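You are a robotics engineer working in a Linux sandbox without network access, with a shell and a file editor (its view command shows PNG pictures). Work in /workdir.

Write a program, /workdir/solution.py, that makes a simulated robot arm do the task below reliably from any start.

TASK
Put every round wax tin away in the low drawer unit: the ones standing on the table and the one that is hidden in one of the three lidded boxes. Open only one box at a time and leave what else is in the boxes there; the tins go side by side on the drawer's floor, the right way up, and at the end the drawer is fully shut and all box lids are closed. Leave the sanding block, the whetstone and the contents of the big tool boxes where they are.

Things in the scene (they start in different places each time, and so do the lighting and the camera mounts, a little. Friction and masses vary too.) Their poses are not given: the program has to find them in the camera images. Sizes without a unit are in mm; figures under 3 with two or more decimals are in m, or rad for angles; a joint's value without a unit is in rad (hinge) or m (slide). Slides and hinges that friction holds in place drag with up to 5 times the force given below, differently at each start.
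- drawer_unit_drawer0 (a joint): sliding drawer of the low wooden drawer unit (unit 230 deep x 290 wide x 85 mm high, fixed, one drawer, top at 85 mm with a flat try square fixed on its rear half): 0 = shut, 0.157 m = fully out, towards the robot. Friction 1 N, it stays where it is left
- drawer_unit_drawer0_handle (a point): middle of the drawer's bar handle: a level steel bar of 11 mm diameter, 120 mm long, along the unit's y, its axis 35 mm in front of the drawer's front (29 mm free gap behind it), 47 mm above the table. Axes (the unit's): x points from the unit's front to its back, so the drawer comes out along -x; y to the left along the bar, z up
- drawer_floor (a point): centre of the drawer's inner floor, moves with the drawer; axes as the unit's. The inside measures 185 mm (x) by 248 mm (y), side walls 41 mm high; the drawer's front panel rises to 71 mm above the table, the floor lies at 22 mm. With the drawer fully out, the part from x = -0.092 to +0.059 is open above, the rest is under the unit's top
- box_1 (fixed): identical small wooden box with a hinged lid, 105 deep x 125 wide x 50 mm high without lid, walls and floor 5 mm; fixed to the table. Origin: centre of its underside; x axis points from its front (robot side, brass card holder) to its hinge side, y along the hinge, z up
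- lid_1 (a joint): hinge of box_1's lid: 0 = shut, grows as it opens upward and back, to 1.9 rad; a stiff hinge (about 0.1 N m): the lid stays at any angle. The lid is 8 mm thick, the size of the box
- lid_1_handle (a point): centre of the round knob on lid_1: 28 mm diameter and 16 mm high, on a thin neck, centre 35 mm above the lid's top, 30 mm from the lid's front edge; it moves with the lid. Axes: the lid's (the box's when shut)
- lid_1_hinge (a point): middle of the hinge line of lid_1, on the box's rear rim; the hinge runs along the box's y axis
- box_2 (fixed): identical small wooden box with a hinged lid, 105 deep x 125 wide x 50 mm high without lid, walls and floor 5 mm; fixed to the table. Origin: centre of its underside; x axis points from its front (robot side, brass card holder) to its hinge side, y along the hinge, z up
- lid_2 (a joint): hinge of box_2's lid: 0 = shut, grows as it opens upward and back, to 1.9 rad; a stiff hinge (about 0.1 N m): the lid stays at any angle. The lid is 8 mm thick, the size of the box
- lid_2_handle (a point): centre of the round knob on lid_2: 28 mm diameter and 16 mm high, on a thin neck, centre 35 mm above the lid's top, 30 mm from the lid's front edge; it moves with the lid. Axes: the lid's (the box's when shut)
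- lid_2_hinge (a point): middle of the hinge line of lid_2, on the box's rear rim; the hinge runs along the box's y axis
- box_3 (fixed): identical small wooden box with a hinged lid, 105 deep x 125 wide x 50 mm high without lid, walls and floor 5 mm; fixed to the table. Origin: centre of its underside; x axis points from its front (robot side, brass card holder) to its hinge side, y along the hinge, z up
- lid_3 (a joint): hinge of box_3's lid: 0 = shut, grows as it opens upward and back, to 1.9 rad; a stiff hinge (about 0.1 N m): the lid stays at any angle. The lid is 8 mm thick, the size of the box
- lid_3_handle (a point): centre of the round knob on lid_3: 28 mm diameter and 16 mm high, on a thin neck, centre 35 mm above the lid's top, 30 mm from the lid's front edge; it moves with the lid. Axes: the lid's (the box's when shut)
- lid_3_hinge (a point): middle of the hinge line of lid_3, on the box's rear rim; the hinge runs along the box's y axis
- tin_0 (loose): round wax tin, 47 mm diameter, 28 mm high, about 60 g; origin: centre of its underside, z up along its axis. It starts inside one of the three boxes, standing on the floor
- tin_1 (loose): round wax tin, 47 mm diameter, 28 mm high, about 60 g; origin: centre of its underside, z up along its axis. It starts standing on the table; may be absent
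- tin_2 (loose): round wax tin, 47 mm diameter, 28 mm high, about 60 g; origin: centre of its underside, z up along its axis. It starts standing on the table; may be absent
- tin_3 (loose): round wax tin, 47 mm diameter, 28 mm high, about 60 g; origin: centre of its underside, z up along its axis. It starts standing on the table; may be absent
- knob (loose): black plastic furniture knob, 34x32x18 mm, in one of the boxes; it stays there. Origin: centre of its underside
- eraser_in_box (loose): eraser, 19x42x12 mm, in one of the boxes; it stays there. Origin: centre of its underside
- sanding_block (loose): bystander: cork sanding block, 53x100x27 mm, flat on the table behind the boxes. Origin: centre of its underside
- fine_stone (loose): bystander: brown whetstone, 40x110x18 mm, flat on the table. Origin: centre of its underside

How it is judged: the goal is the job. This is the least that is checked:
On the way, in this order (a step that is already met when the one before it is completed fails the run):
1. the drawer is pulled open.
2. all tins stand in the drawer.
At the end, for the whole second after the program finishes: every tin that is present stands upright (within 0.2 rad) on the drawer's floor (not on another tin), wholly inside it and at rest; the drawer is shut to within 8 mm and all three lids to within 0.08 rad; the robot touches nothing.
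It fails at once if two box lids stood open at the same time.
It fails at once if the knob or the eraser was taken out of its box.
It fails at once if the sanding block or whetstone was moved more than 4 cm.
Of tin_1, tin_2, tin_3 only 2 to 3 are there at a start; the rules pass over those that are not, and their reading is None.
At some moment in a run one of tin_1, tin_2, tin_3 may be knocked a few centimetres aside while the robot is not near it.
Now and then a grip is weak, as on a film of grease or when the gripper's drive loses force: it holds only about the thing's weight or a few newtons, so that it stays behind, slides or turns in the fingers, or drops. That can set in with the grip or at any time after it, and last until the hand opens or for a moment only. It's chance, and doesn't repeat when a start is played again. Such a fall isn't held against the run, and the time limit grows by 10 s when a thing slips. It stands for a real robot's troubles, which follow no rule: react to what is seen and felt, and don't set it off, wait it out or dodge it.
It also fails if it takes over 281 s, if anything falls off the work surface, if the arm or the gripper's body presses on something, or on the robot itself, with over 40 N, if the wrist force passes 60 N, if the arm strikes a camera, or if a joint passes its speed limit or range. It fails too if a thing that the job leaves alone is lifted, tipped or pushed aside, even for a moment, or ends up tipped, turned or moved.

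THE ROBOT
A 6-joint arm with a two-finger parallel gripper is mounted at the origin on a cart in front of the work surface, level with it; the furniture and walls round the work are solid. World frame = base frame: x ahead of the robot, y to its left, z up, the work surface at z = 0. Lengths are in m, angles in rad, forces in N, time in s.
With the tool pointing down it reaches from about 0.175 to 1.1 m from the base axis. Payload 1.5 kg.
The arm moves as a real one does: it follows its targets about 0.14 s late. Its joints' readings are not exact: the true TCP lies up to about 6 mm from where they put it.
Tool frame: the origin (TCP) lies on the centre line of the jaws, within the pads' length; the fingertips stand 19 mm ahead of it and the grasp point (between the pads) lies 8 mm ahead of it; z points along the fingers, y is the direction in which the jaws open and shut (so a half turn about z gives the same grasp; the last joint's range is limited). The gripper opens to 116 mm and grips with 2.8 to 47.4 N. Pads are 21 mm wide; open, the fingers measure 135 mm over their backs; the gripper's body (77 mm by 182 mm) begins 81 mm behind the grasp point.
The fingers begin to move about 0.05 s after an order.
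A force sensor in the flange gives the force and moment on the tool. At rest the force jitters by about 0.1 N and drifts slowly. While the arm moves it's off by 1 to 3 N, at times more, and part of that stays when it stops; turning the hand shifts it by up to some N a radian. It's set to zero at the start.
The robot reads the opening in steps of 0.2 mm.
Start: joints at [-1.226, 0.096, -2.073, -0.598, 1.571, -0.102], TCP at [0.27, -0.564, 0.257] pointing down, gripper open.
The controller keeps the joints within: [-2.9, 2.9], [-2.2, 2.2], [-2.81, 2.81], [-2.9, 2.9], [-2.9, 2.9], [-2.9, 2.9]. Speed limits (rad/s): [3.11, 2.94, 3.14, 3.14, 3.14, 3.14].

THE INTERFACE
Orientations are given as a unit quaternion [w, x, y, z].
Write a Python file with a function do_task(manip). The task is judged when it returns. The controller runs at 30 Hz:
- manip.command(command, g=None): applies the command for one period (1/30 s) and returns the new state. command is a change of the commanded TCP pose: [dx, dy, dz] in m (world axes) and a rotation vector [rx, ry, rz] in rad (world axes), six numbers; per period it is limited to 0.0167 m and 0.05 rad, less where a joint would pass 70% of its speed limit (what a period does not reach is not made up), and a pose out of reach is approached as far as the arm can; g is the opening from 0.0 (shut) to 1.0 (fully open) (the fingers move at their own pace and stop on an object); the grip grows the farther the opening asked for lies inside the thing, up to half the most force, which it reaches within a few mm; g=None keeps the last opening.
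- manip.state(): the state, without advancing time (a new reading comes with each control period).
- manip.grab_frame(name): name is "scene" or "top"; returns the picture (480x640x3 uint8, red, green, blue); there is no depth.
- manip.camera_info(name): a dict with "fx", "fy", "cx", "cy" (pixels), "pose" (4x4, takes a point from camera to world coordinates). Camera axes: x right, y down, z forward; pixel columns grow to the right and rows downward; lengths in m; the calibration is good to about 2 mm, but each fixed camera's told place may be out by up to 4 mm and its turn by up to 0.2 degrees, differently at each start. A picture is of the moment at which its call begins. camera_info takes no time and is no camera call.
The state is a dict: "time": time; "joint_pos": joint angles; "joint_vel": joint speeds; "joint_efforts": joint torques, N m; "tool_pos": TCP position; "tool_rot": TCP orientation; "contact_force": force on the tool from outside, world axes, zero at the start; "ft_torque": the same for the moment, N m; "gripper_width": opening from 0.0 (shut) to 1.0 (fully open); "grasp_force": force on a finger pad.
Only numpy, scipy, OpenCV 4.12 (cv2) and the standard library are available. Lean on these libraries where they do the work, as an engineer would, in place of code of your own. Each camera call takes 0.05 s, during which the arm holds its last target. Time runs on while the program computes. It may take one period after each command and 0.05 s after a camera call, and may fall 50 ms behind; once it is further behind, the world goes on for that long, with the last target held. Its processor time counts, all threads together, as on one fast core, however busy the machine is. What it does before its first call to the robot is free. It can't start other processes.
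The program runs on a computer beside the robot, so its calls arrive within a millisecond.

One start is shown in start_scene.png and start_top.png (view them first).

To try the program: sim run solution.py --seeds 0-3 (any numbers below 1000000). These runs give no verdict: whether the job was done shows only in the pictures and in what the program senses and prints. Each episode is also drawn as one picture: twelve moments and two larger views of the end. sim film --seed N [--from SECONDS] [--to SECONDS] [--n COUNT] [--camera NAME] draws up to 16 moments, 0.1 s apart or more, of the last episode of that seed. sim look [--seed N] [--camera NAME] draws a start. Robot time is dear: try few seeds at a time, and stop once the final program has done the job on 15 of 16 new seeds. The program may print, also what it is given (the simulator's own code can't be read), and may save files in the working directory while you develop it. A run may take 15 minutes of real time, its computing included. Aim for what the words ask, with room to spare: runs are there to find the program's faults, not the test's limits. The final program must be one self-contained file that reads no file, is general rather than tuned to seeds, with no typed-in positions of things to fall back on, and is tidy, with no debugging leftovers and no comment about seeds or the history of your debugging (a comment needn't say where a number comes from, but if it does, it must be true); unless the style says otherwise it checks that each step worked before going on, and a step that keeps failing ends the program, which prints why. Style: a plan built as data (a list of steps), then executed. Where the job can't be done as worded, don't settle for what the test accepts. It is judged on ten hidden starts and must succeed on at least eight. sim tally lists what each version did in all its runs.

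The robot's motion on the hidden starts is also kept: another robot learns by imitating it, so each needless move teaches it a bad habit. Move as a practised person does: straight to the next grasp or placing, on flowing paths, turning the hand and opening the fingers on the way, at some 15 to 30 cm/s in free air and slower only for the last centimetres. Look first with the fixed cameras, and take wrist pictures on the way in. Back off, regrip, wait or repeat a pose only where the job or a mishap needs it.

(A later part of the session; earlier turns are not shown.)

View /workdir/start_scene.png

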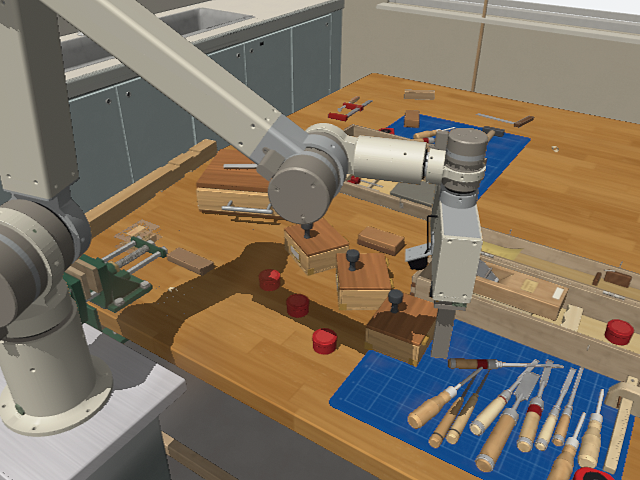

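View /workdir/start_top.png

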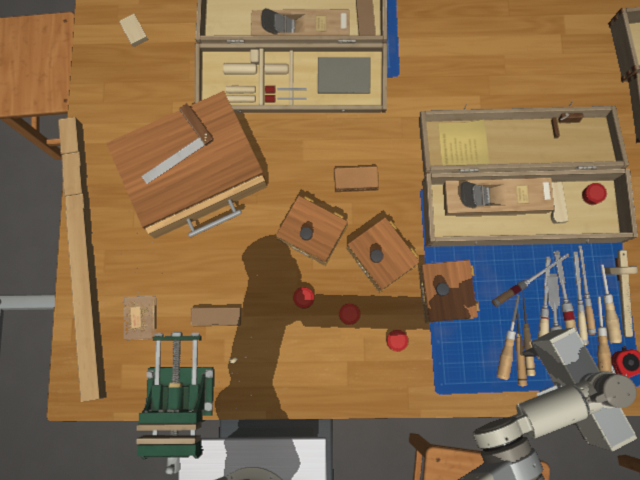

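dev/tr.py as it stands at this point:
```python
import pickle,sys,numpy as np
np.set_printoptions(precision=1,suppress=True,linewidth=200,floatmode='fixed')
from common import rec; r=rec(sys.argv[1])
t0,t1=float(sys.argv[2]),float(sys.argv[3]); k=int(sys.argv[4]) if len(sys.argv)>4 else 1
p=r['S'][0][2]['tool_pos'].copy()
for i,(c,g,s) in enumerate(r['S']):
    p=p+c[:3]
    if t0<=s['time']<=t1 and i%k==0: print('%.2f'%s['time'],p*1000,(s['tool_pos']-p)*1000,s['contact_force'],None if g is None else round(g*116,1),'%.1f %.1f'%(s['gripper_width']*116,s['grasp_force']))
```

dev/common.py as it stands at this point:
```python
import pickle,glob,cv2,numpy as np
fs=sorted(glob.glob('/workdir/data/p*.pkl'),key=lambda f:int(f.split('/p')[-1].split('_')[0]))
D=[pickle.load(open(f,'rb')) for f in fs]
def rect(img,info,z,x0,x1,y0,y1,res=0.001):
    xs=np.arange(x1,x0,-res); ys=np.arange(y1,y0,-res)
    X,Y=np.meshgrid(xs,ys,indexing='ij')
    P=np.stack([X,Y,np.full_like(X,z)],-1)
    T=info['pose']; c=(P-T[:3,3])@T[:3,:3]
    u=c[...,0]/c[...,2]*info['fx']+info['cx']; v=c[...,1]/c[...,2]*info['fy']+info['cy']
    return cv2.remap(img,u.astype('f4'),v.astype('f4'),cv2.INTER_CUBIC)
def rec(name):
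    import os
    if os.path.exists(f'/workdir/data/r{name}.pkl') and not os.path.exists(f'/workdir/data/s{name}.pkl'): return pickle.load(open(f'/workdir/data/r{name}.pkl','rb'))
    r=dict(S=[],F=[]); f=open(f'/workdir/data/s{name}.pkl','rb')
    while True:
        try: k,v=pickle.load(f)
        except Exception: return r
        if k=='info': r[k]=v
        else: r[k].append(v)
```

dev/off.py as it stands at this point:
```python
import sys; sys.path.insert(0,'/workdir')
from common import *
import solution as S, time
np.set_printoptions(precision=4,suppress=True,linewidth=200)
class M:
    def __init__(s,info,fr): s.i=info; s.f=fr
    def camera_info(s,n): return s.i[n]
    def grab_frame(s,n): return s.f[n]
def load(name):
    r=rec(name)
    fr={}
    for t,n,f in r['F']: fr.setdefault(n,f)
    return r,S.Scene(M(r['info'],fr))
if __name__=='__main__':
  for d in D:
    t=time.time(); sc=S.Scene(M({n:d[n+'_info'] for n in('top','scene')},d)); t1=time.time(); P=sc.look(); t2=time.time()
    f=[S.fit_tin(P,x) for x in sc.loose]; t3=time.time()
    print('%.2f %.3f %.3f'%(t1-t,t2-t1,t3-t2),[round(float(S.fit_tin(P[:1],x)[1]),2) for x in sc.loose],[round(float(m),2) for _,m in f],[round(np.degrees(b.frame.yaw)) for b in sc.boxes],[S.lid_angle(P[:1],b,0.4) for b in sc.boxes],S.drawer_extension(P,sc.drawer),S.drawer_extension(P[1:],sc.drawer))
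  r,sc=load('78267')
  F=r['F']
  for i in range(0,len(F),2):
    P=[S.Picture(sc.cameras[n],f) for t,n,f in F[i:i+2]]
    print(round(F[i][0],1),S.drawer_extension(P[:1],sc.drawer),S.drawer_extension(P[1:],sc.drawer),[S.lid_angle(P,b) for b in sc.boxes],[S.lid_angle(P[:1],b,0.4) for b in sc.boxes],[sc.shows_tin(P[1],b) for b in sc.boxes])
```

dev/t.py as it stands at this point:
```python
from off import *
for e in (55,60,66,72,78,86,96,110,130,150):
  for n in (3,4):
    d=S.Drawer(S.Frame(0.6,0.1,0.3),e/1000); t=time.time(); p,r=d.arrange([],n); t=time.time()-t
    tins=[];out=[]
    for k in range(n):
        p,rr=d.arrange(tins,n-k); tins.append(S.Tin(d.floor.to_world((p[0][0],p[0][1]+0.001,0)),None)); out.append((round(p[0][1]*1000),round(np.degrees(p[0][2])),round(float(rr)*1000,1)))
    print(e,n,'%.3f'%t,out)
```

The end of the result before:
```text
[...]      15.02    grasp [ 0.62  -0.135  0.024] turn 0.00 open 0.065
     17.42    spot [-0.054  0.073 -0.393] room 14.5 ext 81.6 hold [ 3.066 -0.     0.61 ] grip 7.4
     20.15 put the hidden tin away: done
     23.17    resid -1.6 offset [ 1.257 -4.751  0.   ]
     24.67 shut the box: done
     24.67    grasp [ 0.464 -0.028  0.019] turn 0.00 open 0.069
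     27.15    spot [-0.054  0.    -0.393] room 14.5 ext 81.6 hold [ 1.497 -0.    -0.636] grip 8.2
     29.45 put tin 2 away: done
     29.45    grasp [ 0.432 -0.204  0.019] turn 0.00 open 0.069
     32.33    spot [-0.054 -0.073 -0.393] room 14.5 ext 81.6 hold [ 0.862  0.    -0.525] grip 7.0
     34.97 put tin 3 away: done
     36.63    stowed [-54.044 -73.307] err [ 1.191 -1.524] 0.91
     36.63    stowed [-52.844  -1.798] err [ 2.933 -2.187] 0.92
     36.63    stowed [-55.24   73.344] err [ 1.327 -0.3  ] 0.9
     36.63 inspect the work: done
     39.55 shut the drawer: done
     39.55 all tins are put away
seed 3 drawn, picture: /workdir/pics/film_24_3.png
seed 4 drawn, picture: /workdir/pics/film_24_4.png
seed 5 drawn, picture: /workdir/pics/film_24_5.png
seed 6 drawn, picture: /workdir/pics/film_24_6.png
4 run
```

```bash
cd /workdir; python3 dev/tr.py 01731 4.2 4.6;  cat > dev/desc.py <<'E'
from common import *
import sys
np.set_printoptions(precision=1,suppress=True,linewidth=200)
# lateral deviation from the final place on the last 40 mm of each descent
for name in sys.argv[1:]:
    S=rec(name)['S']; P=np.array([s['tool_pos'] for c,g,s in S]); T=[s['time'] for c,g,s in S]; W=np.array([s['gripper_width'] for c,g,s in S])*116
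    last=-99
    for i in range(30,len(P)-8):
        if P[i,2]<0.065 and P[i,2]<=P[i-8:i+8,2].min() and i-last>30 and P[i-30,2]-P[i,2]>0.02:
            last=i; k=np.arange(i-30,i+1)
            print(name,'%.1f z%.0f'%(T[i],P[i,2]*1000),[np.round((np.array([np.interp(-(P[i,2]+h),-P[k,2],P[k,a]) for a in(0,1)])-P[i,:2])*1000,1).tolist() for h in(0.06,0.04,0.03,0.02,0.01)])
E
python3 dev/desc.py 02005 02263 01731
cat > dev/t.py <<'E'
from off import *
o=[]
for n in('97344','02263','01731'):
    r,sc=load(n); f=[f for t,c,f in r['F'] if c=='top'][-3]; p=S.Picture(sc.cameras['top'],f)
    a=f[170:270,150:300,::-1]; b=np.dstack([p.grey*255,p.red*0,p.red*255]).astype('u1')[170:270,150:300]
    o.append(np.vstack([a,b]))
cv2.imwrite('pics/z0.png',cv2.resize(np.hstack(o),None,fx=4,fy=4,interpolation=cv2.INTER_NEAREST))
E
python3 dev/t.py
```

View /workdir/pics/z0.png

```text
4.22 [610.8  93.7  51.0] [1.3 0.7 1.9] [ 0.6 -0.4  0.3] 10.2 16.8 0.0
4.25 [610.8  93.7  51.0] [1.2 0.7 1.7] [ 0.5 -0.2  0.1] 10.2 13.5 0.0
4.28 [610.8  93.7  51.0] [0.8 0.5 1.5] [-10.4  -1.4  11.1] 10.2 11.8 5.1
4.32 [610.8  93.7  51.0] [0.4 0.4 1.2] [-3.7 -2.2  5.2] 10.2 11.1 2.3
4.35 [610.8  93.7  51.0] [0.3 0.4 1.2] [ 2.9 -0.8 -3.6] 10.2 10.8 10.5
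4.43 [610.1  93.5  51.0] [1.0 0.6 1.2] [ 0.2  0.8 -1.0] None 10.6 18.1
4.47 [611.1  94.1  52.2] [-0.0 -0.0 -0.0] [-0.1  2.6 -0.7] None 10.6 18.2
4.55 [611.1  94.1  52.2] [-0.0 -0.0 -0.0] [-0.5  2.7 -0.8] 31.0 10.6 18.3
4.58 [611.1  94.1  52.2] [ 0.0 -0.1  0.0] [0.1 1.8 0.1] 31.0 11.1 0.1
02005 4.2 z51 [[-3.8, -1.2], [-3.2, 0.1], [-2.7, 0.0], [-1.8, -0.0], [0.0, 0.0]]
02005 21.4 z33 [[0.1, -6.9], [-0.3, -6.3], [-0.3, -6.1], [0.2, -4.3], [0.3, -2.0]]
02005 25.2 z50 [[-6.2, -10.6], [-4.7, -1.5], [-5.1, -0.8], [-4.8, -0.7], [-1.7, -0.3]]
02005 32.8 z28 [[1.4, -6.6], [1.5, -6.7], [1.4, -6.6], [1.6, -5.5], [0.9, -2.8]]
02005 36.0 z50 [[-6.5, -5.7], [-4.6, -0.6], [-4.8, -0.2], [-4.5, -0.1], [-2.0, -0.0]]
02005 38.4 z28 [[5.3, 0.9], [4.4, 0.4], [3.9, 0.5], [3.7, 0.6], [2.6, 0.3]]
02005 40.8 z51 [[-10.7, -8.5], [-5.1, -4.2], [-5.4, -3.7], [-5.3, -3.3], [-2.0, -1.6]]
02005 42.9 z52 [[5.8, -3.3], [1.4, -3.0], [0.2, -3.0], [0.3, -3.0], [0.4, -3.0]]
02263 4.2 z53 [[-2.1, -1.3], [-1.3, 0.2], [-0.6, 0.1], [0.1, 0.1], [0.4, 0.1]]
02263 15.5 z31 [[3.4, -4.5], [3.0, -4.2], [3.2, -4.4], [3.0, -3.4], [2.1, -1.6]]
02263 19.0 z48 [[3.3, -2.6], [3.2, 0.9], [3.8, 1.1], [4.7, 1.3], [2.8, 0.7]]
02263 26.4 z28 [[1.5, 0.0], [1.2, 0.2], [0.7, 0.6], [0.3, 0.7], [-1.0, 1.3]]
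02263 29.5 z51 [[-0.9, -3.8], [-0.4, -1.2], [-0.1, -1.0], [0.5, -0.3], [0.6, 0.2]]
02263 32.1 z27 [[2.5, -0.1], [0.8, -0.3], [0.2, -0.1], [-0.5, 0.2], [-1.4, 0.5]]
02263 34.9 z51 [[-1.9, -4.0], [-0.3, -1.4], [0.0, -1.1], [0.5, -0.4], [0.7, 0.0]]
02263 37.9 z28 [[0.1, 5.1], [-2.0, 2.3], [-1.9, 2.2], [-1.4, 1.6], [0.3, -0.5]]
02263 41.8 z51 [[0.8, -2.1], [2.1, -2.0], [3.6, -1.6], [2.1, -0.2], [0.3, 0.0]]
02263 43.7 z51 [[7.4, -1.6], [1.7, -0.8], [0.1, -0.8], [-0.1, -0.8], [0.3, -0.8]]
01731 4.5 z52 [[-1.1, -0.8], [-0.2, 0.6], [0.6, 0.5], [1.3, 0.4], [1.6, 0.4]]
01731 9.3 z52 [[-1.3, 2.5], [-0.2, 1.8], [1.0, 1.6], [3.6, 0.4], [3.8, 0.2]]
01731 17.3 z31 [[3.8, -3.1], [3.4, -2.9], [3.9, -3.1], [3.2, -1.8], [2.1, -0.7]]
01731 20.1 z48 [[3.8, 0.2], [4.8, 0.8], [4.0, 0.6], [1.6, 0.2], [0.7, 0.1]]
01731 27.0 z27 [[10.5, -4.9], [5.3, -1.2], [4.6, -1.0], [3.9, -0.8], [2.9, -0.6]]
01731 29.4 z50 [[1.2, -0.2], [1.7, 0.2], [2.5, 0.2], [3.5, 0.3], [2.5, 0.2]]
01731 32.2 z26 [[13.8, 12.5], [4.2, -2.2], [3.1, -2.2], [2.4, -1.7], [1.5, -1.2]]
01731 35.1 z50 [[1.2, -1.3], [1.9, -1.2], [3.0, -1.2], [3.4, -0.5], [1.1, -0.1]]
01731 36.9 z51 [[9.1, -2.3], [1.7, -1.0], [0.6, -0.9], [0.8, -0.9], [0.8, -0.9]]
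```

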